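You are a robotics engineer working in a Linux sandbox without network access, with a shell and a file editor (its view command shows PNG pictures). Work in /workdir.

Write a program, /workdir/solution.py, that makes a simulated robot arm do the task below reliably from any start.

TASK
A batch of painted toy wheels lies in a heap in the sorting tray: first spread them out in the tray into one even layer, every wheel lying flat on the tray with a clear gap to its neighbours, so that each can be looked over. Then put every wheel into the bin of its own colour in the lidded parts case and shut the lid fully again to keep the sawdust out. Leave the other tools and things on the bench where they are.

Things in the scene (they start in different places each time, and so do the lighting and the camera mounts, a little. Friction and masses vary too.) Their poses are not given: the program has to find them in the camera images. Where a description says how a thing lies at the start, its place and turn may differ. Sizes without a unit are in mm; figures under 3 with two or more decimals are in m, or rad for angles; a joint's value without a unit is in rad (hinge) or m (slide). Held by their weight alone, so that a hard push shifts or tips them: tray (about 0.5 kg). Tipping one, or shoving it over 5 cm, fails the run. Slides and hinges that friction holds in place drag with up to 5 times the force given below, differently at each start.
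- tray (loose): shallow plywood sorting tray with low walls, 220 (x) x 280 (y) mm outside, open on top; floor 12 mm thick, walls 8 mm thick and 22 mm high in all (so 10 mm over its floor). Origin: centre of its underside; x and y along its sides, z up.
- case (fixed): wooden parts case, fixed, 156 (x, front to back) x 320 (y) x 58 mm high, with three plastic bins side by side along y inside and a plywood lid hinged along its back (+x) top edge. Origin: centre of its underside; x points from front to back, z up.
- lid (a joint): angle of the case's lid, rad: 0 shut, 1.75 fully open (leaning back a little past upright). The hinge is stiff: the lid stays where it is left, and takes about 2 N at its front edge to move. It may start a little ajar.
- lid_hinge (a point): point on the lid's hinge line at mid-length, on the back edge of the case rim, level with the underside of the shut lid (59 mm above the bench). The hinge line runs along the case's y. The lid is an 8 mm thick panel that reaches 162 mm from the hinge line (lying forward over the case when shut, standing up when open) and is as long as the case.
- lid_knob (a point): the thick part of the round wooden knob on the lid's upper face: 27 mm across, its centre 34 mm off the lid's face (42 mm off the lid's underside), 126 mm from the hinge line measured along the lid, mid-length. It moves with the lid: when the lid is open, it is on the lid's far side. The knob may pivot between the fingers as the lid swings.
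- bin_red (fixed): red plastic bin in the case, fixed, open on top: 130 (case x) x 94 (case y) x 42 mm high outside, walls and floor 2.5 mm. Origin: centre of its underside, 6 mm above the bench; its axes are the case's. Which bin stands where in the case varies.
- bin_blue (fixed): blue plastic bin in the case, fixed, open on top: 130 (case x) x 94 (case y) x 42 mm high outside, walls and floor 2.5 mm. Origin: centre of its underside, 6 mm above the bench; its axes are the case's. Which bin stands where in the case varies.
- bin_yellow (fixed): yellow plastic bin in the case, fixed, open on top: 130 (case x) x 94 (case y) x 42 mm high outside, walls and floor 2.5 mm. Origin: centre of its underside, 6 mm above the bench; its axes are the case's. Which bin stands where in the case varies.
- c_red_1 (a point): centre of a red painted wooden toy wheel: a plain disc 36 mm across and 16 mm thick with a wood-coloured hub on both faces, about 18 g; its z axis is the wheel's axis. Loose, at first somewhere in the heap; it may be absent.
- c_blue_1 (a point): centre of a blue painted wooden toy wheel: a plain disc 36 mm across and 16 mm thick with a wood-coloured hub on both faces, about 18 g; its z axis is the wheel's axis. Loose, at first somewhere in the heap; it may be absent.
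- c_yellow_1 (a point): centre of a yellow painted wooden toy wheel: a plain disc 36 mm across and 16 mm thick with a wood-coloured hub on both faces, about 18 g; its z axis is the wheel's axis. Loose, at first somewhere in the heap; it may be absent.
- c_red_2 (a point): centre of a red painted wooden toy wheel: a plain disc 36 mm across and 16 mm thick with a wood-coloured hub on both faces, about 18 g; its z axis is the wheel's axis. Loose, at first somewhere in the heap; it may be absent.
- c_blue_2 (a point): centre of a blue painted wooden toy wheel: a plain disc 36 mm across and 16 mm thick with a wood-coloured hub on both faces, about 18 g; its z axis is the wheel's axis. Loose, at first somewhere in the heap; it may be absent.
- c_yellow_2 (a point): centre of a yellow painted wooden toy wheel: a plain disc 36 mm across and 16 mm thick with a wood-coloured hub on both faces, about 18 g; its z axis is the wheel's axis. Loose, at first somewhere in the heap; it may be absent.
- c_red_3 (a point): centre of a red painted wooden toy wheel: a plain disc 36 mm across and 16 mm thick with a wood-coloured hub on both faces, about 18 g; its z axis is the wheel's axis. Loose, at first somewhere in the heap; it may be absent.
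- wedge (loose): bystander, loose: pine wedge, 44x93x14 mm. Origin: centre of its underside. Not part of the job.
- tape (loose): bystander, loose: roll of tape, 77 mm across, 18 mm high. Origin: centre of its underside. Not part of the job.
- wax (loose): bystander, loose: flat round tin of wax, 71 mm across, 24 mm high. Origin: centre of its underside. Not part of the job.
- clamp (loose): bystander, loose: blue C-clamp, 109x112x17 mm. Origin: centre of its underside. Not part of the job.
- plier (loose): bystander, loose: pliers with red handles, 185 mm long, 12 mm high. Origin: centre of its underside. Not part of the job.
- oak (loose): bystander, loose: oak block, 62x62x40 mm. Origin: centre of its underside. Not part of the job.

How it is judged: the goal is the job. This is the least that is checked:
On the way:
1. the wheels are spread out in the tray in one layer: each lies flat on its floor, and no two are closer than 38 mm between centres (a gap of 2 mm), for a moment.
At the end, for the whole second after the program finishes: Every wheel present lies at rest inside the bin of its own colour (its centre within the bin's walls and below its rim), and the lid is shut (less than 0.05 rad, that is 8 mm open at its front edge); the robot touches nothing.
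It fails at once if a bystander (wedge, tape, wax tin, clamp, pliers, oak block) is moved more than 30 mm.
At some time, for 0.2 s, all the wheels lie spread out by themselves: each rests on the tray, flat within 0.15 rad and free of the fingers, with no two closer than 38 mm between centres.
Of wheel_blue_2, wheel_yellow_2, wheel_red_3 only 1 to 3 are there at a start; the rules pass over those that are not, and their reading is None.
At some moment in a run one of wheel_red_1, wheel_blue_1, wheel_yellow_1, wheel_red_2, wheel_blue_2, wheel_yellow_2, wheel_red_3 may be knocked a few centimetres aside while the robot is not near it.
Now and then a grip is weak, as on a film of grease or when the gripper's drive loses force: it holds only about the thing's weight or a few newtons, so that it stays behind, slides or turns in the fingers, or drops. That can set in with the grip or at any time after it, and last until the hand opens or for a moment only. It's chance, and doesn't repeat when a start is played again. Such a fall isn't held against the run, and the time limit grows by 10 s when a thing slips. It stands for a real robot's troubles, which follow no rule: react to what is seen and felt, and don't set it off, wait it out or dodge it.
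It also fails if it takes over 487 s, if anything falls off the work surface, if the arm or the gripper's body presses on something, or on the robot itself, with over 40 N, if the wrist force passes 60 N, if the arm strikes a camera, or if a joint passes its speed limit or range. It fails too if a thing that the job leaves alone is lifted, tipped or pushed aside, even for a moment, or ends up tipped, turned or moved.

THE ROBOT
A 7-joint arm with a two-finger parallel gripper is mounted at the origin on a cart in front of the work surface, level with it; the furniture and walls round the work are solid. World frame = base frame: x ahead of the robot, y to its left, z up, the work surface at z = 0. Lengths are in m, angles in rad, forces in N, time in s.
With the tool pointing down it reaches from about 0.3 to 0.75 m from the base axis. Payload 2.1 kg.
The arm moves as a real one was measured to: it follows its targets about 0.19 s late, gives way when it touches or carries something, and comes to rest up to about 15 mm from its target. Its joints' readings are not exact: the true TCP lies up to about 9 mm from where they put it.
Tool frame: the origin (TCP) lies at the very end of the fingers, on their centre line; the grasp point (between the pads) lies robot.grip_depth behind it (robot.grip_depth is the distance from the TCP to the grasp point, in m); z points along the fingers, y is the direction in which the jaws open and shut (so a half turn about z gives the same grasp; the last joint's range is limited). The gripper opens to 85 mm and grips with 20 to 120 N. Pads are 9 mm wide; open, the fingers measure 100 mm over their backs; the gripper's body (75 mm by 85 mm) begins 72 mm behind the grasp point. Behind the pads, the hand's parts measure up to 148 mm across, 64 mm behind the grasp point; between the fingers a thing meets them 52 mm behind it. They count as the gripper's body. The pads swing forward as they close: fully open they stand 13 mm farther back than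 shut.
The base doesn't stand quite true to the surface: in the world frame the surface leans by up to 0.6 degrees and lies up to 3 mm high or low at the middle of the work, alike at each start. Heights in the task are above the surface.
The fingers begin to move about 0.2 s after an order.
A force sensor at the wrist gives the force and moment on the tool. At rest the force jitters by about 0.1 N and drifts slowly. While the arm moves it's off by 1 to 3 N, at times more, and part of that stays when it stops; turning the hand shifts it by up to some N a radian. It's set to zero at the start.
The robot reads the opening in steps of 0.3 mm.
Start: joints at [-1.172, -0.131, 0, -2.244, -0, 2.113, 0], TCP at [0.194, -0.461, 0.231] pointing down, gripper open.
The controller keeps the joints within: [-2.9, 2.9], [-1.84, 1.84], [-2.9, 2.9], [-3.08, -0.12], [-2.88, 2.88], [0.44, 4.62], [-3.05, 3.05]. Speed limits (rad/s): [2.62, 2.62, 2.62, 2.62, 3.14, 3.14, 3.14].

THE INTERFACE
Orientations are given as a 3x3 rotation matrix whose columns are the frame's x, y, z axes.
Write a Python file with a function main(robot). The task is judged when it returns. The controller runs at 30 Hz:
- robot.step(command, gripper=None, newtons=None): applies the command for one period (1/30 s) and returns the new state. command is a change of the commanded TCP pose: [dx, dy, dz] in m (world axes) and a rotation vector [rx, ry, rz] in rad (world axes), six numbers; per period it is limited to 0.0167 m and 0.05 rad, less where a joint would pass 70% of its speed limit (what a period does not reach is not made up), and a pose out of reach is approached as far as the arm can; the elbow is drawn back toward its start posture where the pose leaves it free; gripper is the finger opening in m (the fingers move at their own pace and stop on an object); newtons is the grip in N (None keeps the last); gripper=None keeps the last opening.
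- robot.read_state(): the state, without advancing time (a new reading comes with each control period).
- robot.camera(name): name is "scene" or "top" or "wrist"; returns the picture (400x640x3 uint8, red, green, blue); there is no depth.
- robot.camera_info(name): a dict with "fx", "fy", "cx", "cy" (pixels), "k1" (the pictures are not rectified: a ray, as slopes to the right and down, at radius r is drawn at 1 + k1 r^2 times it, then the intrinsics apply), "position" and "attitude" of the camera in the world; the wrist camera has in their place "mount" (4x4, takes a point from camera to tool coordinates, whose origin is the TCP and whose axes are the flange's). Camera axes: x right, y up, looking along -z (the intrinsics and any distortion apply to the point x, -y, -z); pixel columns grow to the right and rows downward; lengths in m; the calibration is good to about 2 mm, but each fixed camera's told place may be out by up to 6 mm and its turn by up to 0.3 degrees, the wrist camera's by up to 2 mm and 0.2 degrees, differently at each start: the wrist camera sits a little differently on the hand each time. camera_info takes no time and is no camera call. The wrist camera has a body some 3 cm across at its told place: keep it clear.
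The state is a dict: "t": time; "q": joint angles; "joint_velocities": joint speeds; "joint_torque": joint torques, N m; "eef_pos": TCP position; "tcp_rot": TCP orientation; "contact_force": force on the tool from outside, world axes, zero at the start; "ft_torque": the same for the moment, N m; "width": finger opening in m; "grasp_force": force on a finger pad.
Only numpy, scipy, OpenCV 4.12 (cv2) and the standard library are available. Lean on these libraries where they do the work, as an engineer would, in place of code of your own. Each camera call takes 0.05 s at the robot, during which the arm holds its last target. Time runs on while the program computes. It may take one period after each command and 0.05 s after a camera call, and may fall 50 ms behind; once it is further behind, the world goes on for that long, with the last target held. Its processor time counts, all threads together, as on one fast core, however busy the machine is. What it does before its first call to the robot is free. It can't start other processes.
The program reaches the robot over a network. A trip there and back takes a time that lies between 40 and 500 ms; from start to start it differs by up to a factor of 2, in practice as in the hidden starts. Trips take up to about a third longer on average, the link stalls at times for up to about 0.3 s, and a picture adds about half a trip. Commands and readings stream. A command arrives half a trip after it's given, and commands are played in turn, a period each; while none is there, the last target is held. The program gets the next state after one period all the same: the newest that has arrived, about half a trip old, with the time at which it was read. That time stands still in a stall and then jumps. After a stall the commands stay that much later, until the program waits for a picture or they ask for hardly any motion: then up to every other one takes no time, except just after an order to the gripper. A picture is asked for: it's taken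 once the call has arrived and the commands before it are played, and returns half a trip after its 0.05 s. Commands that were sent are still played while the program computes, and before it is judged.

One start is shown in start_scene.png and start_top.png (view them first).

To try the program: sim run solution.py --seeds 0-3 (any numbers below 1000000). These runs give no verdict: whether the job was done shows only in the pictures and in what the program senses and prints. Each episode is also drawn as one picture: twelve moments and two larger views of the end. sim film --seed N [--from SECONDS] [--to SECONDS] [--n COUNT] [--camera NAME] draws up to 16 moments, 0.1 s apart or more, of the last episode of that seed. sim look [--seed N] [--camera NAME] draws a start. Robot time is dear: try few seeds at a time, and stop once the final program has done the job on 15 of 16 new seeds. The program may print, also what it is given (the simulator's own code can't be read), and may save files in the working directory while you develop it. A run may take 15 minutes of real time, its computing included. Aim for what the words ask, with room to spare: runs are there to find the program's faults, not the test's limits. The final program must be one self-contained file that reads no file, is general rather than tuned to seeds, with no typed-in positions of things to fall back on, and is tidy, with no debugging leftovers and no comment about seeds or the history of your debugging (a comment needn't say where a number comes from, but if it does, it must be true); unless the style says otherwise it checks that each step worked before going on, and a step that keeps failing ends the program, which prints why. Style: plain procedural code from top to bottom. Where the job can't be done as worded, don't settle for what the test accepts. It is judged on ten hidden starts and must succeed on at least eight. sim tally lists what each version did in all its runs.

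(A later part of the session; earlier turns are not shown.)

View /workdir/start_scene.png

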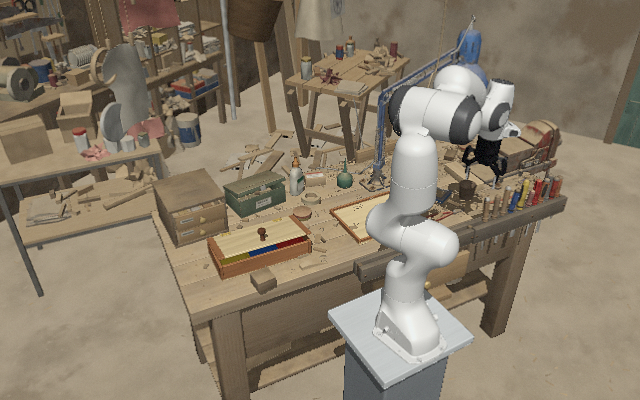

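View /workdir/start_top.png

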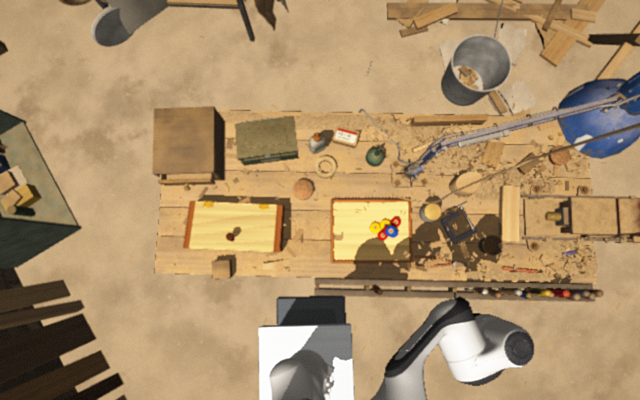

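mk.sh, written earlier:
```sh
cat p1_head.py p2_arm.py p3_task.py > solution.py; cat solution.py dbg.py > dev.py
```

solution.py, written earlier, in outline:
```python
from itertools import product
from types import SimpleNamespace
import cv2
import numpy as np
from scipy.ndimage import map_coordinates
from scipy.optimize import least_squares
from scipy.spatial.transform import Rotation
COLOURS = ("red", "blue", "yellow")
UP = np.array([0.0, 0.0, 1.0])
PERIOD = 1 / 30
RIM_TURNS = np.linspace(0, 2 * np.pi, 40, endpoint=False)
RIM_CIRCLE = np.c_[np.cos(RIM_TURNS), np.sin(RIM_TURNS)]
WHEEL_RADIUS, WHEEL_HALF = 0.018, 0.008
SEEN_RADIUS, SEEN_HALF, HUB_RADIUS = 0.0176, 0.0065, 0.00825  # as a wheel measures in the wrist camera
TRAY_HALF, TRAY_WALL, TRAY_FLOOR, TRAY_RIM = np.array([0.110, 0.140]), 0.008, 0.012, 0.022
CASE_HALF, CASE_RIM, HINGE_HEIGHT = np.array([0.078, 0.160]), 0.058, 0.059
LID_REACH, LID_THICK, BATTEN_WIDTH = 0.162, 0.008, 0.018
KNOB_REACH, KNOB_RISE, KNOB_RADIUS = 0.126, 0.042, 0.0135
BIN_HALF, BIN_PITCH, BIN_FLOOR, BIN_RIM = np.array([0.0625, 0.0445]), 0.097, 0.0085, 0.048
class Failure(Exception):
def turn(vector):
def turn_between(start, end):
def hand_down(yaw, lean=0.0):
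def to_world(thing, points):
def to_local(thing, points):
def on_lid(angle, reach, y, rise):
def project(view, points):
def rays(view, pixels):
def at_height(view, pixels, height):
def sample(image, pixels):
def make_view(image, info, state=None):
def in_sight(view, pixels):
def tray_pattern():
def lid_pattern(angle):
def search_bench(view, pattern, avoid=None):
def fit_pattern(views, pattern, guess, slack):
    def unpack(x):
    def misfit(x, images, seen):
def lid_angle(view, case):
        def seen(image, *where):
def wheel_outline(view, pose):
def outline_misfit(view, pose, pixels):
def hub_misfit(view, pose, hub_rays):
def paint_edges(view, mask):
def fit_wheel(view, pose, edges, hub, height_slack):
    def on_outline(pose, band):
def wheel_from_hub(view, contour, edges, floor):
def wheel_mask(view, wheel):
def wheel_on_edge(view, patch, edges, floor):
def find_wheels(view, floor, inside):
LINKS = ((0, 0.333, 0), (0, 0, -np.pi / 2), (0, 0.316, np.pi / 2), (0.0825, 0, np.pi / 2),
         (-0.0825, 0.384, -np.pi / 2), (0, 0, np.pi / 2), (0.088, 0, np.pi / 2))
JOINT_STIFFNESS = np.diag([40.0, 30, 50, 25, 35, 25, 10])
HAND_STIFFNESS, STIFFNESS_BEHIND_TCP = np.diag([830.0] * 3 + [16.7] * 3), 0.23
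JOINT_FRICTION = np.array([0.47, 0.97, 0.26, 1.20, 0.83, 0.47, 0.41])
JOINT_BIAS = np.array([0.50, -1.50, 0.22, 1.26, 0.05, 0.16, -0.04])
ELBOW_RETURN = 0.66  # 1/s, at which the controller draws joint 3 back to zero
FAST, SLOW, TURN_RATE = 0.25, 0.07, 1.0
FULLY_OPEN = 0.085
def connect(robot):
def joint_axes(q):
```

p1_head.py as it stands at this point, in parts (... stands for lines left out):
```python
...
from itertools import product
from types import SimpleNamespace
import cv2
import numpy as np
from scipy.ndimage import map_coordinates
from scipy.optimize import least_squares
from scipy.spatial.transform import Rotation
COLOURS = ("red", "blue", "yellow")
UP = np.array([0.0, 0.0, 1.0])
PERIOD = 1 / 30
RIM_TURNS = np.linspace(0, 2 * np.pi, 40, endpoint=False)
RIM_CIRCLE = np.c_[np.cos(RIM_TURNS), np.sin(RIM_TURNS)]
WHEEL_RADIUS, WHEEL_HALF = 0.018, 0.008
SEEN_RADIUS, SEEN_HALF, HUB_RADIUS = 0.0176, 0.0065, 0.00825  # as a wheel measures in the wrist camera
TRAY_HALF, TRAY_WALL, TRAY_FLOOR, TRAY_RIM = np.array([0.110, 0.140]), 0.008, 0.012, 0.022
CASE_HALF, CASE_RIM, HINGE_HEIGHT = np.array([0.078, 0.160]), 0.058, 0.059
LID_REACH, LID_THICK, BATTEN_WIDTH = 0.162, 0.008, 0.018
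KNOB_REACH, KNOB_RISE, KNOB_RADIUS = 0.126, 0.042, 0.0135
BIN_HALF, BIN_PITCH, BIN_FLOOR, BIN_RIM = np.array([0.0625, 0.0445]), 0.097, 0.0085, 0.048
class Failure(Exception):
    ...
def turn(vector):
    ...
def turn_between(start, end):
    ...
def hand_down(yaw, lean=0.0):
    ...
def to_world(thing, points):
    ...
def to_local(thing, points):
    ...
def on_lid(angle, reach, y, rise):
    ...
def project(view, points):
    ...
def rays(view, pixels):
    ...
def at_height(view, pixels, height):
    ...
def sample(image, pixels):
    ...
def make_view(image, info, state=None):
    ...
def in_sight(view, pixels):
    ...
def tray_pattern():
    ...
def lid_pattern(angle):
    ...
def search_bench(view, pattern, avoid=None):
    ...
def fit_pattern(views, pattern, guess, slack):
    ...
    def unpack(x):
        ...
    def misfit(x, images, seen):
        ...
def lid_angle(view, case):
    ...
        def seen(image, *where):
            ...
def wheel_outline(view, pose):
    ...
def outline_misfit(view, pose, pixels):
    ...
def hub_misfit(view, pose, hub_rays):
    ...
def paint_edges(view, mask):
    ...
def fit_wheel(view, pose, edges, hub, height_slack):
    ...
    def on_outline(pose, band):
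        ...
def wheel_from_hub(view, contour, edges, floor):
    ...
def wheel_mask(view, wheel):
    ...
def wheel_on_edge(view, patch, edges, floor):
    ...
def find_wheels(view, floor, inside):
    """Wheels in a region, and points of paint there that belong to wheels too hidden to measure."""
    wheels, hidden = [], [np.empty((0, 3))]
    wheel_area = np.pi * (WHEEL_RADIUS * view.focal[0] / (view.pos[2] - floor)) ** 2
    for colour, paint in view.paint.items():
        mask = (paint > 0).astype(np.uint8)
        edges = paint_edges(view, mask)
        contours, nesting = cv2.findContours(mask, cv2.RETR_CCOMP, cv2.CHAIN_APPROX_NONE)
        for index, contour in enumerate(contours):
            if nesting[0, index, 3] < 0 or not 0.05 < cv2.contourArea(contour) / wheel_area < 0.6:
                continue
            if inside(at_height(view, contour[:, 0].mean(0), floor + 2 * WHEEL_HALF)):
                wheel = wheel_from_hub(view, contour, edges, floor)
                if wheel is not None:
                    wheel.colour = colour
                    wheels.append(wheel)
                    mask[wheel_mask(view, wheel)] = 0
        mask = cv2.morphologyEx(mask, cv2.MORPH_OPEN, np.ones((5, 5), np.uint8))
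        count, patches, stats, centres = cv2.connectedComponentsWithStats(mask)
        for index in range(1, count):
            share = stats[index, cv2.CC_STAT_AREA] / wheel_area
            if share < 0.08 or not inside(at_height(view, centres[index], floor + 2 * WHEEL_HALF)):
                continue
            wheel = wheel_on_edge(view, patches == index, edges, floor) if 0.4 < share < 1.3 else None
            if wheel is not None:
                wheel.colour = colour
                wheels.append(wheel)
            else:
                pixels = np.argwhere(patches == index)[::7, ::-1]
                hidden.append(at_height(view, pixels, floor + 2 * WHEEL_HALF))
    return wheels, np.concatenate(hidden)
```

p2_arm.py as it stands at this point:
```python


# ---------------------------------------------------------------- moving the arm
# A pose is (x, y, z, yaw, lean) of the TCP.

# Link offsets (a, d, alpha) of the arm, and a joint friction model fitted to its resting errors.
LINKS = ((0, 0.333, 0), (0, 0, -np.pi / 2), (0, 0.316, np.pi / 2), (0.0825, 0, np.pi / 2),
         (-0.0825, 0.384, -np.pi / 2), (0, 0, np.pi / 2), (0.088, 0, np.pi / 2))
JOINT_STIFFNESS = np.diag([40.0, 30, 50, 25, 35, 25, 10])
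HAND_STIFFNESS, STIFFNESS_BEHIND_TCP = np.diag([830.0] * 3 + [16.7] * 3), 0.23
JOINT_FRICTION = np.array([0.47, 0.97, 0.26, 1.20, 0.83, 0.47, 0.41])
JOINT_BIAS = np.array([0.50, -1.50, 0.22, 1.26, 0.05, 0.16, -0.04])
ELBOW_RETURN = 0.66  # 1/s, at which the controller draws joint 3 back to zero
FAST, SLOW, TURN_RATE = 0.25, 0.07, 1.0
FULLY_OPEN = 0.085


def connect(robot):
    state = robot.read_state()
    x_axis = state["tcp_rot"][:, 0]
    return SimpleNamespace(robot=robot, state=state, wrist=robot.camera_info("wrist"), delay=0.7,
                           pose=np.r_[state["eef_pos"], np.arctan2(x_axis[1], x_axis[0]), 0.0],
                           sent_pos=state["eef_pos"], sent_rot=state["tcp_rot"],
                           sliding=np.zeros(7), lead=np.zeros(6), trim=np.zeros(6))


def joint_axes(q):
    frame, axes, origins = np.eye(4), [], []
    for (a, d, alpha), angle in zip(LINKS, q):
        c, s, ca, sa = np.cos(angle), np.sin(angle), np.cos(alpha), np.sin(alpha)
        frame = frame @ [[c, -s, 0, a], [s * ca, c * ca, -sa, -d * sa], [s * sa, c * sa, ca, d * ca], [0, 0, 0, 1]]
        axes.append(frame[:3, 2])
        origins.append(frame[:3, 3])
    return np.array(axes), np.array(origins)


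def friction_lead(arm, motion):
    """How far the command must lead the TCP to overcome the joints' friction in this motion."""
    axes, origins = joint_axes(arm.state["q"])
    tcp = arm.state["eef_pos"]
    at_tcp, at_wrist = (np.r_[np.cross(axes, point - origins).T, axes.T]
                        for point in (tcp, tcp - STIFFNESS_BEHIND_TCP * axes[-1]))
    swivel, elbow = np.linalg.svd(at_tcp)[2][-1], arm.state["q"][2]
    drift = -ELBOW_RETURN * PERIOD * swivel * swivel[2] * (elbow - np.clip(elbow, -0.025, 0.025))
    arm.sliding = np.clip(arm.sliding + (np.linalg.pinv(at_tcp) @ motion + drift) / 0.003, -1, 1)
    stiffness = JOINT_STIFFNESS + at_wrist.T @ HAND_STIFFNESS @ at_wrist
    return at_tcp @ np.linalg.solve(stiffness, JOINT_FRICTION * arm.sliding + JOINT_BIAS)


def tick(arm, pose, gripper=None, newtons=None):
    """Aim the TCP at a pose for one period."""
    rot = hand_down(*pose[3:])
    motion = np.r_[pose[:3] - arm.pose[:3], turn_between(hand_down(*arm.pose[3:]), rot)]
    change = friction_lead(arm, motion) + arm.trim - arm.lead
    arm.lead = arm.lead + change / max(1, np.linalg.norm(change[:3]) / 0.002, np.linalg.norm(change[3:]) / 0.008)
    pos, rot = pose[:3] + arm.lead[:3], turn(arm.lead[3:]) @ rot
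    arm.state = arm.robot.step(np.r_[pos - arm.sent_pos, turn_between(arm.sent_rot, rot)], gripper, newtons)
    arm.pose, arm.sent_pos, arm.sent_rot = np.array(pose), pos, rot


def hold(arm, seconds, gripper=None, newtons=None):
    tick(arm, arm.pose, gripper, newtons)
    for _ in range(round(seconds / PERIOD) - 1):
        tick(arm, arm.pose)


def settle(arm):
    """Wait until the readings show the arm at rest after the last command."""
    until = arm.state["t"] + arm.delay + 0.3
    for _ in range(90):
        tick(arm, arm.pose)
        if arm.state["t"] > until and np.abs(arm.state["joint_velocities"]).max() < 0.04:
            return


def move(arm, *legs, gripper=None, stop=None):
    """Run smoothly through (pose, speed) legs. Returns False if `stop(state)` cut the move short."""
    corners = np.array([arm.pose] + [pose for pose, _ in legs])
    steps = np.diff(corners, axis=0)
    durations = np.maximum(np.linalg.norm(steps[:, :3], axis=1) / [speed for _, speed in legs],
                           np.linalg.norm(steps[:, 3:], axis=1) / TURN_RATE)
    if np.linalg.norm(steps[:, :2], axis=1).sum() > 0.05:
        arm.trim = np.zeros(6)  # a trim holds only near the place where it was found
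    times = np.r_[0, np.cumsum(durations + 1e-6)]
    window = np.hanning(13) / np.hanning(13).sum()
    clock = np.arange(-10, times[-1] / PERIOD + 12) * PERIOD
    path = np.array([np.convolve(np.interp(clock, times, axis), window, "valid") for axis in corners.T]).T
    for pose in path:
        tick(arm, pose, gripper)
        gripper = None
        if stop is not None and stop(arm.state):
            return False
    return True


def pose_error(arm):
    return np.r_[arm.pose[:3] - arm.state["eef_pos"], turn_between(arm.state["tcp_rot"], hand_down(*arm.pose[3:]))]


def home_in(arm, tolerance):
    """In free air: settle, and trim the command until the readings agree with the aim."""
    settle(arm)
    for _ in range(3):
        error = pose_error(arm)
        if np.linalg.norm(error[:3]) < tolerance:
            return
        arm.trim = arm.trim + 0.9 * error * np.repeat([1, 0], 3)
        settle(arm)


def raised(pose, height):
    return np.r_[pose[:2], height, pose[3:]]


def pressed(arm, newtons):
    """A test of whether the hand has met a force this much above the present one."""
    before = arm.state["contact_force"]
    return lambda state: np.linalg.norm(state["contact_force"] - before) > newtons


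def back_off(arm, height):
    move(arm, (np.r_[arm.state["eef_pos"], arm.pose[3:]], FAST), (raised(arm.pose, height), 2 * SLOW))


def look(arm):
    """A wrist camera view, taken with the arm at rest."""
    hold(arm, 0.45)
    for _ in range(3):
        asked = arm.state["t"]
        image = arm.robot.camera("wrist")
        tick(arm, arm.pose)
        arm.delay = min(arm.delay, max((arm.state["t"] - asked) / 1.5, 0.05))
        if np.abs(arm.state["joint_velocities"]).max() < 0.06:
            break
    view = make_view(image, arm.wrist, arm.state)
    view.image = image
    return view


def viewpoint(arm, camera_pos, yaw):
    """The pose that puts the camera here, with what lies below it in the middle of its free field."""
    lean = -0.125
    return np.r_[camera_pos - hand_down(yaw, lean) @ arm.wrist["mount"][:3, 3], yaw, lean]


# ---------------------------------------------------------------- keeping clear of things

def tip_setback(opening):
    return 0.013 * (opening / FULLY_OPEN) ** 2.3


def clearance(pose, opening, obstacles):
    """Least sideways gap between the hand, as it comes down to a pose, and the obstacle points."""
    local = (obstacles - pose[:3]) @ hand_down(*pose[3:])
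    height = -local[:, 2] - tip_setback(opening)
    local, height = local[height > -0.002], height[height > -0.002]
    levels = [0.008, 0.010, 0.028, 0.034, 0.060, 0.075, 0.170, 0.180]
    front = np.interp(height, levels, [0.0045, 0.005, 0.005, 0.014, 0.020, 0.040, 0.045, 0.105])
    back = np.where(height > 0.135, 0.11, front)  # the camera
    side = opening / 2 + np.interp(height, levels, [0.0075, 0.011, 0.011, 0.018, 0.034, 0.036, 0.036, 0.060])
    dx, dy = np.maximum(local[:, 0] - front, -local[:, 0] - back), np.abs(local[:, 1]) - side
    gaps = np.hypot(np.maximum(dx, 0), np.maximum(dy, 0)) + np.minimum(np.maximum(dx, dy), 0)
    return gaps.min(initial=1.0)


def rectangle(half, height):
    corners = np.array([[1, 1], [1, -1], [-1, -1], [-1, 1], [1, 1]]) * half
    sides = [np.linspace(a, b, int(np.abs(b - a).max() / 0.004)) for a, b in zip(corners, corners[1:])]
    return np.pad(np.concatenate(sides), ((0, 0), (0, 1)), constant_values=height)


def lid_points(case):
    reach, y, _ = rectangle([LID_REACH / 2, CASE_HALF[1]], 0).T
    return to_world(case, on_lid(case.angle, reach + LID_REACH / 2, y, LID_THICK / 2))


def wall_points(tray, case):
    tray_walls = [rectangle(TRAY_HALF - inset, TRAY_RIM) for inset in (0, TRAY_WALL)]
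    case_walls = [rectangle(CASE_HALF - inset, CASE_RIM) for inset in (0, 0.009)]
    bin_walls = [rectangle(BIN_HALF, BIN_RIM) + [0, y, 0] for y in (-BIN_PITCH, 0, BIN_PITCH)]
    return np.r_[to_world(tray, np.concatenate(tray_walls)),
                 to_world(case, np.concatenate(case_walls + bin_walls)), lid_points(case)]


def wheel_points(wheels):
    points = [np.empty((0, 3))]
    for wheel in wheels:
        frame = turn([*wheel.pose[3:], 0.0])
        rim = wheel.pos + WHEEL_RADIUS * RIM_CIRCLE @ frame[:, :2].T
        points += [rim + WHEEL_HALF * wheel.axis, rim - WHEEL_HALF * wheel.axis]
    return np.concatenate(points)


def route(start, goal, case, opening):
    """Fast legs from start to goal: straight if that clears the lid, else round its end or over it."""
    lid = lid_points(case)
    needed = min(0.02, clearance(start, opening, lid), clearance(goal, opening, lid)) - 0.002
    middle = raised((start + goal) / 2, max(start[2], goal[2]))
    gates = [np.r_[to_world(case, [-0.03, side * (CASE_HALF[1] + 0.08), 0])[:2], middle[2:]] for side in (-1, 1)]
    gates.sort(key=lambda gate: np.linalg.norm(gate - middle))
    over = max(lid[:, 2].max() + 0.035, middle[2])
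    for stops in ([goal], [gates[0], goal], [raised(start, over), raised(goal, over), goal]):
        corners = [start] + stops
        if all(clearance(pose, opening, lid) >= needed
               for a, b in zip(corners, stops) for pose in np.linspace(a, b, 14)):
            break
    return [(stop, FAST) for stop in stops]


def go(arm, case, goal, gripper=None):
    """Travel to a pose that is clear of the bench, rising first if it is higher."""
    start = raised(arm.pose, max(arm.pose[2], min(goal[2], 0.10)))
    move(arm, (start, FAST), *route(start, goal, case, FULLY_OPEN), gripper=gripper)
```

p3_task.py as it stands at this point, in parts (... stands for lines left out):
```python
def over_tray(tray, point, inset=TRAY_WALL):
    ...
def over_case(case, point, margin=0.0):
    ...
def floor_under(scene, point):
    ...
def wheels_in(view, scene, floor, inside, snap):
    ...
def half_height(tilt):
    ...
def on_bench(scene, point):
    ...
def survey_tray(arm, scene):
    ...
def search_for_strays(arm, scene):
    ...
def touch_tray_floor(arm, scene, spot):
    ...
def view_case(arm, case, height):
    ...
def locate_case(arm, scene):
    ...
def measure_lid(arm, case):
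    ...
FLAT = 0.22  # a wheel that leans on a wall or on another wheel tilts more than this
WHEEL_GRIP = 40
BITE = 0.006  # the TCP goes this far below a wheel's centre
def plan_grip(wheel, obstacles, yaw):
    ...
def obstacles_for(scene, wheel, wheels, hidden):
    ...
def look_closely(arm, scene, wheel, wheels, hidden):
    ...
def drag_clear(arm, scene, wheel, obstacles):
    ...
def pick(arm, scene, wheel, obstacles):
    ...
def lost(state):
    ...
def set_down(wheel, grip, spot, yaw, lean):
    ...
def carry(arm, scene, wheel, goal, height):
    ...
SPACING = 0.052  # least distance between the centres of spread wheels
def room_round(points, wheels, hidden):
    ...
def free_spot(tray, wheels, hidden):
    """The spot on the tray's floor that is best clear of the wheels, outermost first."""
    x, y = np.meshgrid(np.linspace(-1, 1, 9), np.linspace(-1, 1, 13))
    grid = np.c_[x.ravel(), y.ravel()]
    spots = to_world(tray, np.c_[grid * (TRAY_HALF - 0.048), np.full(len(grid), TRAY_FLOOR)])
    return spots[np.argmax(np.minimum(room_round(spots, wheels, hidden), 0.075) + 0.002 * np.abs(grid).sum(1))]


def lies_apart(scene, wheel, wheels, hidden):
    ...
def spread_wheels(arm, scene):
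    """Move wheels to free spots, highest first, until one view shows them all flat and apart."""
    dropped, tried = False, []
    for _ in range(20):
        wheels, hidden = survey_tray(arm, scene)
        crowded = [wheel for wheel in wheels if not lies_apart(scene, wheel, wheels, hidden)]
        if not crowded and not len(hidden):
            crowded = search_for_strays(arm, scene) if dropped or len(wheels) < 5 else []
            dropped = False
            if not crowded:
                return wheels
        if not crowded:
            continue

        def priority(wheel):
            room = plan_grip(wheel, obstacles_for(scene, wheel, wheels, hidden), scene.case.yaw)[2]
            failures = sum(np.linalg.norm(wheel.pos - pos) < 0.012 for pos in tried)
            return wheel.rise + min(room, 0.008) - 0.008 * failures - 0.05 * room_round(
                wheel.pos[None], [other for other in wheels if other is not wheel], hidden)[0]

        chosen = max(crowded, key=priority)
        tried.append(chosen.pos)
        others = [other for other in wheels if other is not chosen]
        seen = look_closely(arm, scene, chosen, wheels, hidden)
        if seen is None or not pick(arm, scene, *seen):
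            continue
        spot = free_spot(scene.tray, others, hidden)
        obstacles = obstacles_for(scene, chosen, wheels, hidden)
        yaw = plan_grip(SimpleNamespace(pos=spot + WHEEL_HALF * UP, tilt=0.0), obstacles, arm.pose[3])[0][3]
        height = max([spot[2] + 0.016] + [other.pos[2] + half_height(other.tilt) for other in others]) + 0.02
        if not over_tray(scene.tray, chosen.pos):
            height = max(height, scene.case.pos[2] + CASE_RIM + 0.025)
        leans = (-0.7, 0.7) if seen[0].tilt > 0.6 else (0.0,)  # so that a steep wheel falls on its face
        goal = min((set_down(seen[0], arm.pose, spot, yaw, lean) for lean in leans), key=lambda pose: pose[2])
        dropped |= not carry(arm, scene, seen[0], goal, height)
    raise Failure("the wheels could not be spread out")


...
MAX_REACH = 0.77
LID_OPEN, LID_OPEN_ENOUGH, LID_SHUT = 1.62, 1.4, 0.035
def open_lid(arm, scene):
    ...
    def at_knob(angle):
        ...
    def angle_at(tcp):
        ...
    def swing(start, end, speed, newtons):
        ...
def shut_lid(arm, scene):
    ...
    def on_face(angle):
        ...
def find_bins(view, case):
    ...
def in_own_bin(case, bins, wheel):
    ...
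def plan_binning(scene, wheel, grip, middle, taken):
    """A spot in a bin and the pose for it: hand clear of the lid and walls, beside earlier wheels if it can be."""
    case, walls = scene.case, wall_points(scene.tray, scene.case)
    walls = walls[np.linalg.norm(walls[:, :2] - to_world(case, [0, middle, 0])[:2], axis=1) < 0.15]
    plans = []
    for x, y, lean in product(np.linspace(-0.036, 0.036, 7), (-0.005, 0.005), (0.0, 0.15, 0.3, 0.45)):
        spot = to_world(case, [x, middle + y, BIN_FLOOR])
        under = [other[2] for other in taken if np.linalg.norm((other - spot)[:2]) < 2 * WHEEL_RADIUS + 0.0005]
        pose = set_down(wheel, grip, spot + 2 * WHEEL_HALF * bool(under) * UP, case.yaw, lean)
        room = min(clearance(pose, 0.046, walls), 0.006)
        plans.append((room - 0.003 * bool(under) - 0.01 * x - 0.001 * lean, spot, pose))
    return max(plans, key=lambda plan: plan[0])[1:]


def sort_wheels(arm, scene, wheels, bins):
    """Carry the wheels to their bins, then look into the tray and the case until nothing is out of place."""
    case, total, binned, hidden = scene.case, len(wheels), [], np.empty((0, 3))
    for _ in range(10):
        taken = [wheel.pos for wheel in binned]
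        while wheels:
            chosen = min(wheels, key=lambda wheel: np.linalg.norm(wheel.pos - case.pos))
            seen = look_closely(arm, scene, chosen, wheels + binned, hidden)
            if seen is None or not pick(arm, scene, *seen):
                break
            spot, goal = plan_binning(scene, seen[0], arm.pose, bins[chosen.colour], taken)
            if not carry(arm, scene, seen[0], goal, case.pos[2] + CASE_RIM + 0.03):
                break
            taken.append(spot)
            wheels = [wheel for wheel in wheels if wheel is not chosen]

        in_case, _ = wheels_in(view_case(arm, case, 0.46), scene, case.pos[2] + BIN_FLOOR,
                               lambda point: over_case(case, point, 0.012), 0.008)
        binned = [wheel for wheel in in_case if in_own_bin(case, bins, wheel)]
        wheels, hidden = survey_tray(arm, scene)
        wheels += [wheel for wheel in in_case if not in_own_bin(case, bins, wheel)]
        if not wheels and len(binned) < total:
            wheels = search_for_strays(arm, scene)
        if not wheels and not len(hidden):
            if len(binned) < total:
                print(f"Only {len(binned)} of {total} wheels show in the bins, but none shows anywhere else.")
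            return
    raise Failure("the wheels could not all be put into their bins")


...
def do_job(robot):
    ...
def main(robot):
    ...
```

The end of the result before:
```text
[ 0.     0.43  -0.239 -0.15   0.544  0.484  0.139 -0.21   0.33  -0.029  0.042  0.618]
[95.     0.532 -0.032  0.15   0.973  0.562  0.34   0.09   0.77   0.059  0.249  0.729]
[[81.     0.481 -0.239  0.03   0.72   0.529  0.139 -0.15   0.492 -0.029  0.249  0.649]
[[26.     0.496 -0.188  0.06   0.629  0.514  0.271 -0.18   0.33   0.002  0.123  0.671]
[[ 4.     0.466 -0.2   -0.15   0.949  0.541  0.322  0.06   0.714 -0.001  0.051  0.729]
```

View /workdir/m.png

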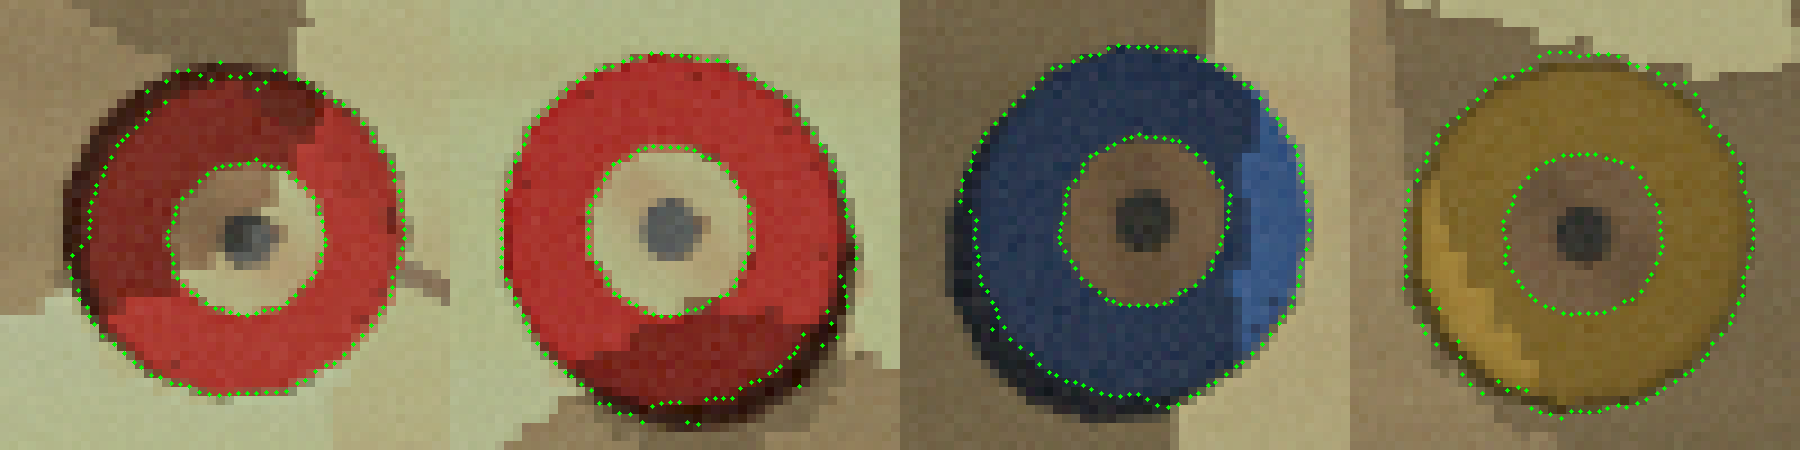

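```bash
cd /workdir; python3 - <<'E'
s=open('p1_head.py').read()
s=s.replace("""    for colour, paint in view.paint.items():
        mask = (paint > 0).astype(np.uint8)
""","""    dark = ((np.max(view.channels, axis=0) < 54) & (np.max(list(view.paint.values()), axis=0) <= 0)).astype(np.uint8)
    for colour, paint in view.paint.items():
        mask = cv2.morphologyEx((paint > 0).astype(np.uint8), cv2.MORPH_OPEN, np.ones((2, 2), np.uint8), anchor=(0, 0))
        for _ in range(3):  # an unlit tread is too dark to show its colour
            mask |= cv2.dilate(mask, np.ones((3, 3), np.uint8)) & dark
""").replace("cv2.morphologyEx((paint > 0).astype(np.uint8), cv2.MORPH_OPEN, np.ones((2, 2), np.uint8), anchor=(0, 0))","cv2.medianBlur((paint > 0).astype(np.uint8), 3)")
open('p1_head.py','w').write(s)
E
sh mk.sh; cat > t9.py <<'E'
from solution import *
import pickle,sys
np.set_printoptions(precision=1,suppress=True,linewidth=200)
for key in sys.argv[1:]:
    pics,log,scene=pickle.load(open('d/r%s.pkl'%key,'rb'));rows=[];z=scene.tray.pos[2]+.012
    for p in pics[4:17]:
        v=make_view(*p);ws,h=find_wheels(v,z,lambda p:over_tray(scene.tray,p))
        rows+=[(v.pos[2]>.35,COLOURS.index(w.colour),((w.pos[2]-z)*1000)%16-8,w.tilt*100,w.hub_error*100,w.outline*100) for w in ws]
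    r=np.array(rows)
    for far in (0,1):
        for col in range(3):
            m=r[(r[:,0]==far)&(r[:,1]==col),2:]
            if len(m):print('  ',far,col,len(m),m.mean(0),m.min(0),m.max(0))
E
python3 t9.py 397737 381562; sim run dev.py --seeds 17,23
```

```text
   0 0 6 [-2.6  1.8 15.9 85. ] [-3.3  0.3 13.6 55. ] [ -1.3   2.9  18.7 100. ]
   0 1 8 [-3.2  2.1 16.8 94.4] [-4.9  1.  14.5 85. ] [ -2.5   3.   21.  100. ]
   0 2 7 [-1.7  1.8 18.7 97.9] [-2.7  1.  13.9 90. ] [ -0.5   2.6  25.1 100. ]
   1 0 9 [-2.6  2.8 12.2 98.9] [-4.3  1.3  9.1 90. ] [  0.9   4.5  13.9 100. ]
   1 1 10 [-2.7  3.1 12.2 99. ] [-6.2  0.7  7.1 90. ] [  2.1   4.4  19.2 100. ]
   1 2 10 [ 3.   3.1 18.  99. ] [-2.8  1.4 12.1 95. ] [  5.4   6.4  24.2 100. ]
   0 0 9 [ 0.1  2.  15.9 98.3] [-0.6  1.1 13.9 90. ] [  1.1   2.6  18.8 100. ]
   0 1 8 [ -0.3   2.1  15.6 100. ] [ -1.5   1.5  12.6 100. ] [  0.7   3.5  23.5 100. ]
   0 2 10 [ 0.8  2.3 19.2 86.5] [-1.2  0.6 12.6 75. ] [  2.4   4.7  27.7 100. ]
   1 0 18 [ 0.4  2.3  9.7 99.2] [-2.2  0.8  7.3 85. ] [  2.    3.9  12.5 100. ]
   1 1 12 [-0.2  3.9 12.1 99.6] [-2.8  1.7  8.4 95. ] [  2.1   4.6  16.6 100. ]
   1 2 12 [-2.7  6.7 14.1 97.5] [-5.   2.8 10.  90. ] [ -0.7  16.3  18.6 100. ]
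seed 17: ran (285.54 s, 4.14 s of it while the program computed)
  peaks (forces smoothed over 0.04 s; joint_speed as a share of its limit): {'wrist_N': 21.91, 'joint_speed': 0.51}
  printed:
    7 wheels lie spread out in the tray.
    Only 4 of 7 wheels show in the bins, but none shows anywhere else.
    The wheels are sorted and the lid is shut.
    key 392833 picks 14 ['133.5 LID 1.565', '270.1 STRAYS 0', '283.9 LID -0.020']
seed 23: ran (231.75 s, 3.69 s of it while the program computed)
  peaks (forces smoothed over 0.04 s; joint_speed as a share of its limit): {'wrist_N': 21.7, 'joint_speed': 0.65}
  printed:
    6 wheels lie spread out in the tray.
    Only 4 of 6 wheels show in the bins, but none shows anywhere else.
    The wheels are sorted and the lid is shut.
    key 378805 picks 11 ['103.1 LID 1.435', '217.0 STRAYS 0', '230.2 LID -0.025']
seed 17 drawn, picture: /workdir/pics/film_9_17.png
seed 23 drawn, picture: /workdir/pics/film_9_23.png
2 run
```

```bash
cd /workdir; grep -v '^.\{6\}     [rbyh]' d/r392833.txt | cut -c1-140 | grep -v fit| tail -120; grep -B12 -A3 STRAYS d/r378805.txt | head -5;  grep -A12 CARRY d/r378805.txt | tail -14; grep -A12 CARRY d/r392833.txt | tail -14; grep -c pic d/r392833.txt d/r378805.txt
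```

```text
  43.4   settle [ 2.3 -1.1 -0.4 -1.2 -3.4 -1.7] trim [0. 0. 0.] F [-0.1  0.3  0.3] w33.3
  44.9   settle [ 0.9 -0.4 -2.  -1.3 -0.1  0.8] trim [0. 0. 0.] F [-0.   0.2  0.5] w33.3
  45.9 CARRY True [526.3 -46.   21.2] lean 0.00
  48.3 pic 8 v0.002 delay 0.42
  51.0 pic 9 v0.005 delay 0.42
  52.6   settle [ 1.  -1.  -0.3 -0.9  0.9 -2. ] trim [0. 0. 0.] F [-0.1  0.3  0.4] w56.1
  54.0   settle [ 1.1 -1.2 -1.2 -2.9  2.  -0.1] trim [0. 0. 0.] F [0.1 0.2 0.3] w56.1
  54.5 PICK True red [ 484.3 -218.    25.2] t0.02 r0 o0.95 h0.21 dz0.3 yaw -0.92 room 9.6
  56.7   settle [-0.3 -0.6 -1.9  2.6 -0.4  2.9] trim [0. 0. 0.] F [ 0.2  0.3 -0.3] w33.3
  58.1   settle [ 1.3  0.5 -1.2  1.5 -0.2  6.5] trim [0. 0. 0.] F [0.1 0.2 0.1] w33.3
  59.0 CARRY True [447.4 -74.1  21.2] lean 0.00
  61.6 pic 10 v0.002 delay 0.42
  64.6 pic 11 v0.001 delay 0.42
  66.2   settle [ 1.  -1.1 -0.6  0.   1.1 -1.9] trim [0. 0. 0.] F [-0.1 -0.8  0.3] w56.1
  67.6   settle [ 1.1 -1.4 -1.4  0.1  1.5 -2.4] trim [0. 0. 0.] F [-0.3 -0.7  0.3] w56.1
  68.1 PICK True yellow [ 475.9 -143.    25.2] t0.00 r0 o0.95 h0.13 dz1.0 yaw 1.18 room 9.3
  70.2   settle [-0.1 -1.2 -0.7 -1.5 -0.4 -2.4] trim [0. 0. 0.] F [-0.3 -0.5  0.3] w33.3
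  71.5   settle [-0.3 -0.9 -1.  -0.9 -0.7 -0.7] trim [0. 0. 0.] F [-0.5 -0.6 -0. ] w33.3
  72.5 CARRY True [ 523.8 -122.6   21.2] lean 0.00
  75.0 pic 12 v0.004 delay 0.42
  77.2 pic 13 v0.003 delay 0.42
  78.8   settle [ 1.  -0.7 -0.5  0.3  1.4 -0.8] trim [0. 0. 0.] F [-0.6 -0.6  0.4] w56.1
  80.2   settle [ 0.9 -1.3 -1.4 -1.8  2.5 -0.4] trim [0. 0. 0.] F [-0.2 -0.3  0. ] w56.1
  80.7 PICK True red [ 480.5 -178.8   25.2] t0.02 r0 o1.00 h0.16 dz0.3 yaw 0.13 room 10.0
  83.0   settle [ 0.8 -0.1 -0.7 -0.8 -0.5  2.1] trim [0. 0. 0.] F [-0.1 -0.6 -0. ] w33.3
  84.4   settle [ 0.4 -0.5 -0.7 -2.3  0.   0.4] trim [0. 0. 0.] F [-0.4 -0.4  0.2] w33.3
  85.4 CARRY True [ 519.6 -229.6   21.2] lean 0.00
  87.8 pic 14 v0.001 delay 0.42
  90.0 pic 15 v0.001 delay 0.42
  91.8   settle [ 0.8 -0.  -0.8 -1.5  1.4  1.3] trim [0. 0. 0.] F [-0.4 -0.2  0.2] w56.1
  93.2   settle [ 1.   0.1 -1.2 -0.7  1.3  1.3] trim [0. 0. 0.] F [-0.3 -0.2  0.2] w56.1
  93.7 PICK True yellow [ 524.4 -122.5   25.2] t0.01 r0 o1.00 h0.15 dz2.4 yaw -0.03 room 10.0
  95.5   settle [ 0.6  1.2 -1.  -0.  -2.2  1.1] trim [0. 0. 0.] F [-0.6 -0.3  0.4] w33.7
  96.9   settle [ 0.3  1.3 -0.7  0.2 -1.8  0.8] trim [0. 0. 0.] F [-0.2 -0.2 -0. ] w33.7
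  97.8 CARRY True [ 522.5 -153.2   21.2] lean 0.00
 100.0 pic 16 v0.002 delay 0.42
 102.6 pic 17 v0.002 delay 0.42
 104.2   settle [ 0.9 -1.7 -0.8 -2.7  1.8 -1.6] trim [0. 0. 0.] F [0.1 0.  0.2] w56.1
 105.6   settle [ 1.  -1.9 -1.5 -2.9  2.2 -1.6] trim [0. 0. 0.] F [0.  0.1 0.2] w56.1
 106.1 PICK True blue [ 445.8 -165.7   25.2] t0.02 r0 o1.00 h0.21 dz-0.3 yaw -0.92 room 10.0
 107.9   settle [-0.9 -1.  -1.3 -2.4  1.4  2.4] trim [0. 0. 0.] F [ 0.1 -0.2 -0.2] w33.3
 109.3   settle [ 0.4 -1.4 -1.5 -1.4  1.7  1.2] trim [0. 0. 0.] F [-0.  -0.   0.4] w33.3
 110.3 CARRY True [ 398.3 -149.    21.2] lean 0.00
 112.7 pic 18 v0.003 delay 0.42
 116.1 pic 19 v0.015 delay 0.42
 117.9 pic 20 v0.011 delay 0.42
 120.2   settle [  2.5  -1.8   1.4 -13.6 -10.3   6.7] trim [0. 0. 0.] F [-0.5 -0.2  0.1] w60.1
 120.9   settle [  0.8   0.6   1.6 -10.7  -8.2   5.5] trim [ 2.2 -1.7  1.2] F [-0.5 -0.2 -0.1] w60.1
 122.6   settle [-0.5  0.7 -2.2 -8.8 -5.3  5.1] trim [ 2.2 -1.7  1.2] F [-0.3 -0.1  0.4] w60.1
 127.2   settle [ 19.1  -1.1  -4.6   0.6 -39.   -0.8] trim [0. 0. 0.] F [-7.3 -1.1  4.1] w22.4
 129.6   settle [ 14.1  -0.9  -7.9  -4.3 -30.4   1. ] trim [0. 0. 0.] F [-5.7 -1.6  5.2] w22.4
 133.5 pic 21 v0.001 delay 0.42
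 133.5 LID 1.565
 133.5 bins {'blue': -0.097, 'yellow': 0.0, 'red': 0.097}
 136.7 pic 22 v0.007 delay 0.42
 138.4   settle [ 0.8 -1.  -0.7 -2.   1.6  2. ] trim [0. 0. 0.] F [-0.1 -0.5  0.3] w56.1
 139.8   settle [ 1.  -1.2 -1.3 -4.4  2.   3.2] trim [0. 0. 0.] F [-0.1 -0.6  0.2] w56.1
 140.3 PICK True red [525.7 -46.9  25.2] t0.01 r0 o1.00 h0.20 dz1.7 yaw 0.65 room 10.0
 145.3   settle [ 0.7  1.8 -0.1  0.7  1.2 10.3] trim [0. 0. 0.] F [-0.2 -0.3 -0. ] w33.7
 147.3   settle [ 0.7  3.6 -0.6  3.1 -1.7  0.2] trim [0. 0. 0.] F [-0.5 -0.3 -0.3] w33.7
 148.6 CARRY True [485.3 407.3  27.3] lean 0.30
 152.0 pic 23 v0.027 delay 0.42
 155.5   settle [ 1.  -1.5 -2.  -2.2  4.2 -0.7] trim [0. 0. 0.] F [-0.4  0.  -0. ] w47.8
 156.3   settle [ 0.9 -0.2 -1.2 -2.4  4.9 -0.5] trim [ 0.9 -1.3 -1.8] F [-0.2 -0.2  0.4] w47.8
 157.7   settle [ 1.6 -0.3 -0.1 -2.3  3.6 -0.8] trim [ 0.9 -1.3 -1.8] F [-0.6  0.   0.3] w47.8
 158.2 PICK True blue [385.9 -40.5  25.2] t0.02 r0 o1.00 h0.21 dz-0.0 yaw -0.02 room 6.0
 163.3   settle [ 2.2  1.4 -0.4  3.1 -2.7  0.3] trim [0. 0. 0.] F [-0.1  0.  -0.1] w33.3
 165.8   settle [-2.1  1.9 -2.5  6.3  4.6  0.2] trim [0. 0. 0.] F [-0.2 -0.3 -0.4] w33.3
 167.0 CARRY True [480.3 203.4  27.5] lean 0.30
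 169.8 pic 24 v0.025 delay 0.42
 173.0   settle [ 4.1 -0.6 -0.2 -1.1  1.7  1.2] trim [0. 0. 0.] F [-0.6 -0.1  0.4] w56.1
 173.8   settle [ 0.8 -0.2 -2.  -0.7  7.   1.1] trim [ 3.7 -0.5 -0.2] F [-0.4  0.   0. ] w56.1
 175.2   settle [ 0.7 -1.1 -1.7 -0.8  3.8 -0.9] trim [ 3.7 -0.5 -0.2] F [-0.3 -0.2 -0.1] w56.1
 175.7 PICK True red [447.4 -76.4  25.2] t0.02 r0 o1.00 h0.20 dz0.4 yaw -0.02 room 10.0
 181.1   settle [ 2.8  2.6  2.7  1.7 -4.1  0.2] trim [0. 0. 0.] F [-0.4 -0.3 -0.1] w33.3
 181.8   settle [-0.1  0.  -0.3 -2.9  1.5  0.3] trim [2.5 2.4 2.5] F [-0.3 -0.  -0.1] w33.3
 183.7   settle [-0.8 -0.8 -2.6 -0.7 -2.1  0.1] trim [2.5 2.4 2.5] F [-0.1 -0.   0. ] w33.3
 184.8 CARRY True [471.3 397.7  38. ] lean 0.00
 188.6 pic 25 v0.015 delay 0.42
 190.2   settle [ 1.2 -0.1 -0.4  0.4  1.  -1.3] trim [0. 0. 0.] F [-0.5 -0.3 -0.1] w56.1
 191.7   settle [ 1.4  0.3 -1.2  1.5  0.6  1.1] trim [0. 0. 0.] F [-0.5 -0.2 -0.1] w56.1
 192.2 PICK True yellow [ 522.8 -156.7   25.2] t0.01 r0 o1.00 h0.16 dz1.9 yaw -0.02 room 10.0
 198.1   settle [ 0.7  1.1  0.   3.8 -3.1  0.6] trim [0. 0. 0.] F [-0.3  0.2 -0.7] w33.3
 200.1   settle [-1.1  1.9 -1.6  4.   0.5  1.3] trim [0. 0. 0.] F [-0.3 -0.1 -0.3] w33.3
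 201.3 CARRY True [482.7 300.4  27.3] lean 0.30
 204.7 pic 26 v0.030 delay 0.42
 208.6   settle [ 1.6 -0.8 -0.6 -1.1  2.   1.2] trim [0. 0. 0.] F [-0.1  0.2 -0.1] w56.1
 210.0   settle [ 1.1 -1.8 -1.9 -1.   3.3 -0.4] trim [0. 0. 0.] F [-0.2 -0.2  0.1] w56.1
 210.5 PICK True blue [ 398.5 -150.3   25.2] t0.01 r0 o1.00 h0.20 dz-0.6 yaw -0.02 room 10.0
 216.0   settle [ 3.8  1.8  1.1  0.7 -1.3  0. ] trim [0. 0. 0.] F [-0.2 -0.1 -0.3] w33.3
 216.8   settle [ 1.1  0.6 -0.8 -1.1  3.5  0.1] trim [3.4 1.6 1. ] F [-0.7  0.3 -0.6] w33.3
 218.6   settle [-1.4  0.6 -1.7 -0.9 -0.2  2.4] trim [3.4 1.6 1. ] F [ 0.2 -0.1 -0.1] w33.3
 219.8 CARRY True [466.5 203.7  38. ] lean 0.00
 223.0 pic 27 v0.034 delay 0.42
 224.8   settle [ 0.9 -1.3 -0.7 -1.7  2.6 -0.1] trim [0. 0. 0.] F [-0.6 -0.   0.1] w56.1
 226.2   settle [ 1.  -1.4 -1.5 -2.   3.1  0.6] trim [0. 0. 0.] F [-0.2  0.   0. ] w56.1
 226.7 PICK True yellow [ 450.4 -203.6   25.2] t0.01 r0 o1.00 h0.16 dz0.9 yaw -0.02 room 10.0
 232.7   settle [ 3.3  2.4  2.1  1.4 -3.2  0.2] trim [0. 0. 0.] F [-0.4  0.2 -0.2] w33.3
 233.4   settle [ 0.3  0.3 -0.5 -2.1  2.5  0.2] trim [3.  2.1 1.9] F [-0.4  0.1 -0.3] w33.3
 235.3   settle [-1.9  0.6 -2.3  2.3  1.2  1.3] trim [3.  2.1 1.9] F [-0.4 -0.1  0.1] w33.3
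 236.4 CARRY True [468.9 300.7  38. ] lean 0.00
 240.1 pic 28 v0.021 delay 0.42
 241.7   settle [ 1.4 -0.  -0.2  0.9 -0.5 -0.5] trim [0. 0. 0.] F [-0.   0.2  0.3] w56.1
 243.1   settle [ 1.5  0.  -1.   1.9 -0.9  0.9] trim [0. 0. 0.] F [-0.3  0.3  0.2] w56.1
 243.6 PICK True red [ 519.5 -229.8   25.2] t0.01 r0 o1.00 h0.21 dz0.5 yaw -0.92 room 10.0
 250.1   settle [ 2.6  2.5  2.6  1.6 -3.8  0.2] trim [0. 0. 0.] F [-0.3 -0.1 -0. ] w33.7
 250.9   settle [ 1.1  1.1  1.1 -0.9 -0.9  0.3] trim [2.3 2.3 2.4] F [-0.7  0.1  0. ] w33.7
 252.7   settle [ -2.1  -1.2 -15.2  -2.9   4.4  -0. ] trim [2.3 2.3 2.4] F [-1.1 -1.1  6.2] w33.7
 253.9 CARRY True [471.3 397.7  38. ] lean 0.00
 256.4 pic 29 v0.004 delay 0.42
 259.8 pic 30 v0.021 delay 0.42
 262.0 pic 31 v0.011 delay 0.42
 264.4 pic 32 v0.002 delay 0.42
 267.8 pic 33 v0.023 delay 0.42
 270.1 pic 34 v0.002 delay 0.42
 270.1 STRAYS 0
 272.6   settle [ 0.6 -0.4  0.4 -4.2 -1.7  0.4] trim [0. 0. 0.] F [-0.5 -0.1 -0.1] w0.0
 277.1   settle [ -7.9  -4.6  -8.1 -11.4  20.2   1.1] trim [0. 0. 0.] F [1.4 1.7 2.5] w-0.0
 283.9 pic 35 v0.001 delay 0.42
 283.9 LID -0.020
 204.0     hidden 4458
 207.3 pic 25 v0.023 delay 0.35
 207.3   fit [ 525.3 -163.3    6.6] yaw -0.114 ang 0.000 m 0.99
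 207.3     hidden 0
 209.5 pic 26 v0.013 delay 0.35
 200.6   settle [ 0.8  2.6 -0.9  1.2 -0.9  1.3] trim [0. 0. 0.] F [-0.9  0.8 -0.7] w35.6
 201.8 CARRY True [500.6 286.   39.2] lean 0.15
 204.0 pic 24 v0.009 delay 0.35
 204.0     red [516.3 386.2  43.1] t0.08 r16 o0.10 h0.07 dz4.2
 204.0     blue [504.8 277.3  43.1] t0.03 r16 o0.15 h0.08 dz7.0
 204.0     yellow [518.3 181.6  27.1] t0.03 r0 o0.00 h0.07 dz-1.1
 204.0     yellow [477.4 178.   38.3] t0.94 r0 o0.15 h0.32 dz-38.4
 204.0     hidden 4458
 207.3 pic 25 v0.023 delay 0.35
 207.3   fit [ 525.3 -163.3    6.6] yaw -0.114 ang 0.000 m 0.99
 207.3     hidden 0
 209.5 pic 26 v0.013 delay 0.35
 209.5     hidden 32
 211.6 pic 27 v0.003 delay 0.34
 252.7   settle [ -2.1  -1.2 -15.2  -2.9   4.4  -0. ] trim [2.3 2.3 2.4] F [-1.1 -1.1  6.2] w33.7
 253.9 CARRY True [471.3 397.7  38. ] lean 0.00
 256.4 pic 29 v0.004 delay 0.42
 256.4     red [477.2 386.7  86.2] t0.27 r56 o0.20 h0.31 dz0.0
 256.4     blue [489.  198.8  42. ] t0.01 r16 o0.00 h0.08 dz-5.8
 256.4     blue [450.2 202.1  36.6] t0.82 r0 o0.15 h0.32 dz-35.8
 256.4     yellow [475.4 295.6  26. ] t0.13 r0 o0.15 h0.19 dz6.6
 256.4     hidden 4358
 259.8 pic 30 v0.021 delay 0.42
 259.8   fit [ 460.6 -136.     4.6] yaw -0.036 ang 0.000 m 0.99
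 259.8     hidden 0
 262.0 pic 31 v0.011 delay 0.42
 262.0     hidden 68
 264.4 pic 32 v0.002 delay 0.42
d/r392833.txt:36
d/r378805.txt:31
```

```bash
cd /workdir; python3 - <<'E'
s=open('p2_arm.py').read()
a=s.index("    levels = [");b=s.index("    dx, dy =")
s=s[:a]+"""    levels, fronts, backs, sides = HAND_SHAPE.T
    front, back = np.interp(height, levels, fronts), np.interp(height, levels, backs)
    side = opening / 2 + np.interp(height, levels, sides)
"""+s[b:]
s=s.replace("""def tip_setback""","""# Height over the fingertips; extent there to +x, to -x, and outward from a pad's face.
HAND_SHAPE = np.array([[0.008, 0.0045, 0.0045, 0.0075],  # pads
                       [0.010, 0.005, 0.005, 0.011],
                       [0.022, 0.005, 0.005, 0.011],
                       [0.025, 0.010, 0.010, 0.014],  # fingers
                       [0.052, 0.010, 0.010, 0.015],
                       [0.068, 0.022, 0.022, 0.036],  # links
                       [0.085, 0.040, 0.040, 0.036],  # body
                       [0.130, 0.045, 0.045, 0.036],
                       [0.135, 0.045, 0.110, 0.036],  # camera
                       [0.175, 0.045, 0.110, 0.036],
                       [0.182, 0.105, 0.110, 0.060]])  # wrist housing


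def tip_setback""")
open('p2_arm.py','w').write(s)
s=open('p3_task.py').read()
s=s.replace("""    for x, y, lean in product(np.linspace(-0.036, 0.036, 7), (-0.005, 0.005), (0.0, 0.15, 0.3, 0.45)):
        spot = to_world(case, [x, middle + y, BIN_FLOOR])
        under = [other[2] for other in taken if np.linalg.norm((other - spot)[:2]) < 2 * WHEEL_RADIUS + 0.0005]
        pose = set_down(wheel, grip, spot + 2 * WHEEL_HALF * bool(under) * UP, case.yaw, lean)
        room = min(clearance(pose, 0.046, walls), 0.006)
        plans.append((room - 0.003 * bool(under) - 0.01 * x - 0.001 * lean, spot, pose))
""","""    for x, lean in product(np.linspace(-0.038, 0.038, 5), np.linspace(0.0, 0.5, 6)):
        spot = to_world(case, [x, middle, BIN_FLOOR])
        nearest = min([np.linalg.norm((other - spot)[:2]) for other in taken], default=1.0)
        overlap = max(1 - nearest / 0.034, 0.0)
        pose = set_down(wheel, grip, spot + 2 * WHEEL_HALF * (overlap > 0) * UP, case.yaw, lean)
        tight = max(0.004 - clearance(pose, 0.046, walls), 0.012 - clearance(pose, 0.046, lid), 0.0)
        plans.append((-tight - 0.01 * overlap - 0.01 * x - 0.001 * lean, spot, pose))
""").replace("""    case, walls = scene.case, wall_points(scene.tray, scene.case)
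    walls = walls[np.linalg.norm(walls[:, :2] - to_world(case, [0, middle, 0])[:2], axis=1) < 0.15]
""","""    case, walls, lid = scene.case, wall_points(scene.tray, scene.case), lid_points(scene.case)
""")
s=s.replace("""    case, total, binned, hidden = scene.case, len(wheels), [], np.empty((0, 3))
    for _ in range(10):
        taken = [wheel.pos for wheel in binned]
""","""    case, total, binned, taken, hidden = scene.case, len(wheels), [], [], np.empty((0, 3))
    for _ in range(10):
""").replace("""        wheels, hidden = survey_tray(arm, scene)
        wheels += [""","""        taken += [wheel.pos for wheel in binned]
        wheels, hidden = survey_tray(arm, scene)
        wheels += [""")
s=s.replace('''    """The spot on the tray's floor that is best clear of the wheels, outermost first."""
    x, y = np.meshgrid(np.linspace(-1, 1, 9), np.linspace(-1, 1, 13))
    grid = np.c_[x.ravel(), y.ravel()]
''','''    """A spot on the tray's floor clear of the wheels; one of an even 3 x 4 pattern if any of those is free."""
    cells = np.array(list(product(range(9), range(13))))
    grid, in_pattern = cells / [4, 6] - 1, np.all(cells % 4 == 0, axis=1)
''').replace("""    return spots[np.argmax(np.minimum(room_round(spots, wheels, hidden), 0.075) + 0.002 * np.abs(grid).sum(1))]""","""    room = room_round(spots, wheels, hidden)
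    return spots[np.argmax(np.minimum(room, SPACING + 0.005) + 0.001 * (in_pattern + np.abs(grid).sum(1)) + 0.005 * room)]""")
open('p3_task.py','w').write(s)
E
sh mk.sh; cat > t10.py <<'E'
from solution import *
import pickle,time
np.set_printoptions(precision=3,suppress=True,linewidth=200)
pics,log,scene=pickle.load(open('d/r392833.pkl','rb'));w=SimpleNamespace(axis=UP)
for a in (1.62,1.5,1.42,1.3,1.2):
    scene.case.angle=a;taken=[]
    for k in range(3):
        t=time.time();s,p=plan_binning(scene,w,np.zeros(5),.097,taken);taken.append(s);print(a,to_local(scene.case,p[:3]),p[4],'%.4f %.4f'%(clearance(p,.046,wall_points(scene.tray,scene.case)),clearance(p,.046,lid_points(scene.case))),time.time()-t)
E
python3 t10.py
```

```text
1.62 [-0.038  0.097  0.012] 0.0 0.0072 0.0219 0.010141372680664062
1.62 [0.001 0.097 0.013] 0.2 0.0071 0.0233 0.009131431579589844
1.62 [0.04  0.097 0.018] 0.30000000000000004 0.0073 0.0353 0.008211612701416016
1.5 [-0.037  0.097  0.013] 0.1 0.0072 0.0229 0.008332490921020508
1.5 [0.002 0.097 0.018] 0.30000000000000004 0.0073 0.0660 0.008032083511352539
1.5 [0.04  0.097 0.019] 0.4 0.0073 0.0378 0.008572101593017578
1.42 [-0.037  0.097  0.013] 0.2 0.0071 0.0365 0.009158849716186523
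1.42 [0.002 0.097 0.018] 0.30000000000000004 0.0073 0.0600 0.009538412094116211
1.42 [0.04  0.097 0.019] 0.4 0.0073 0.0316 0.008945941925048828
1.3 [-0.037  0.097  0.013] 0.2 0.0071 0.0148 0.009603023529052734
1.3 [0.002 0.097 0.018] 0.30000000000000004 0.0073 0.0441 0.010645389556884766
1.3 [0.041 0.097 0.021] 0.5 0.0072 0.0325 0.010156869888305664
1.2 [-0.037  0.097  0.013] 0.2 0.0071 0.0120 0.009275436401367188
1.2 [0.002 0.097 0.018] 0.30000000000000004 0.0073 0.0273 0.008894205093383789
1.2 [0.041 0.097 0.021] 0.5 0.0072 0.0247 0.008825540542602539
```

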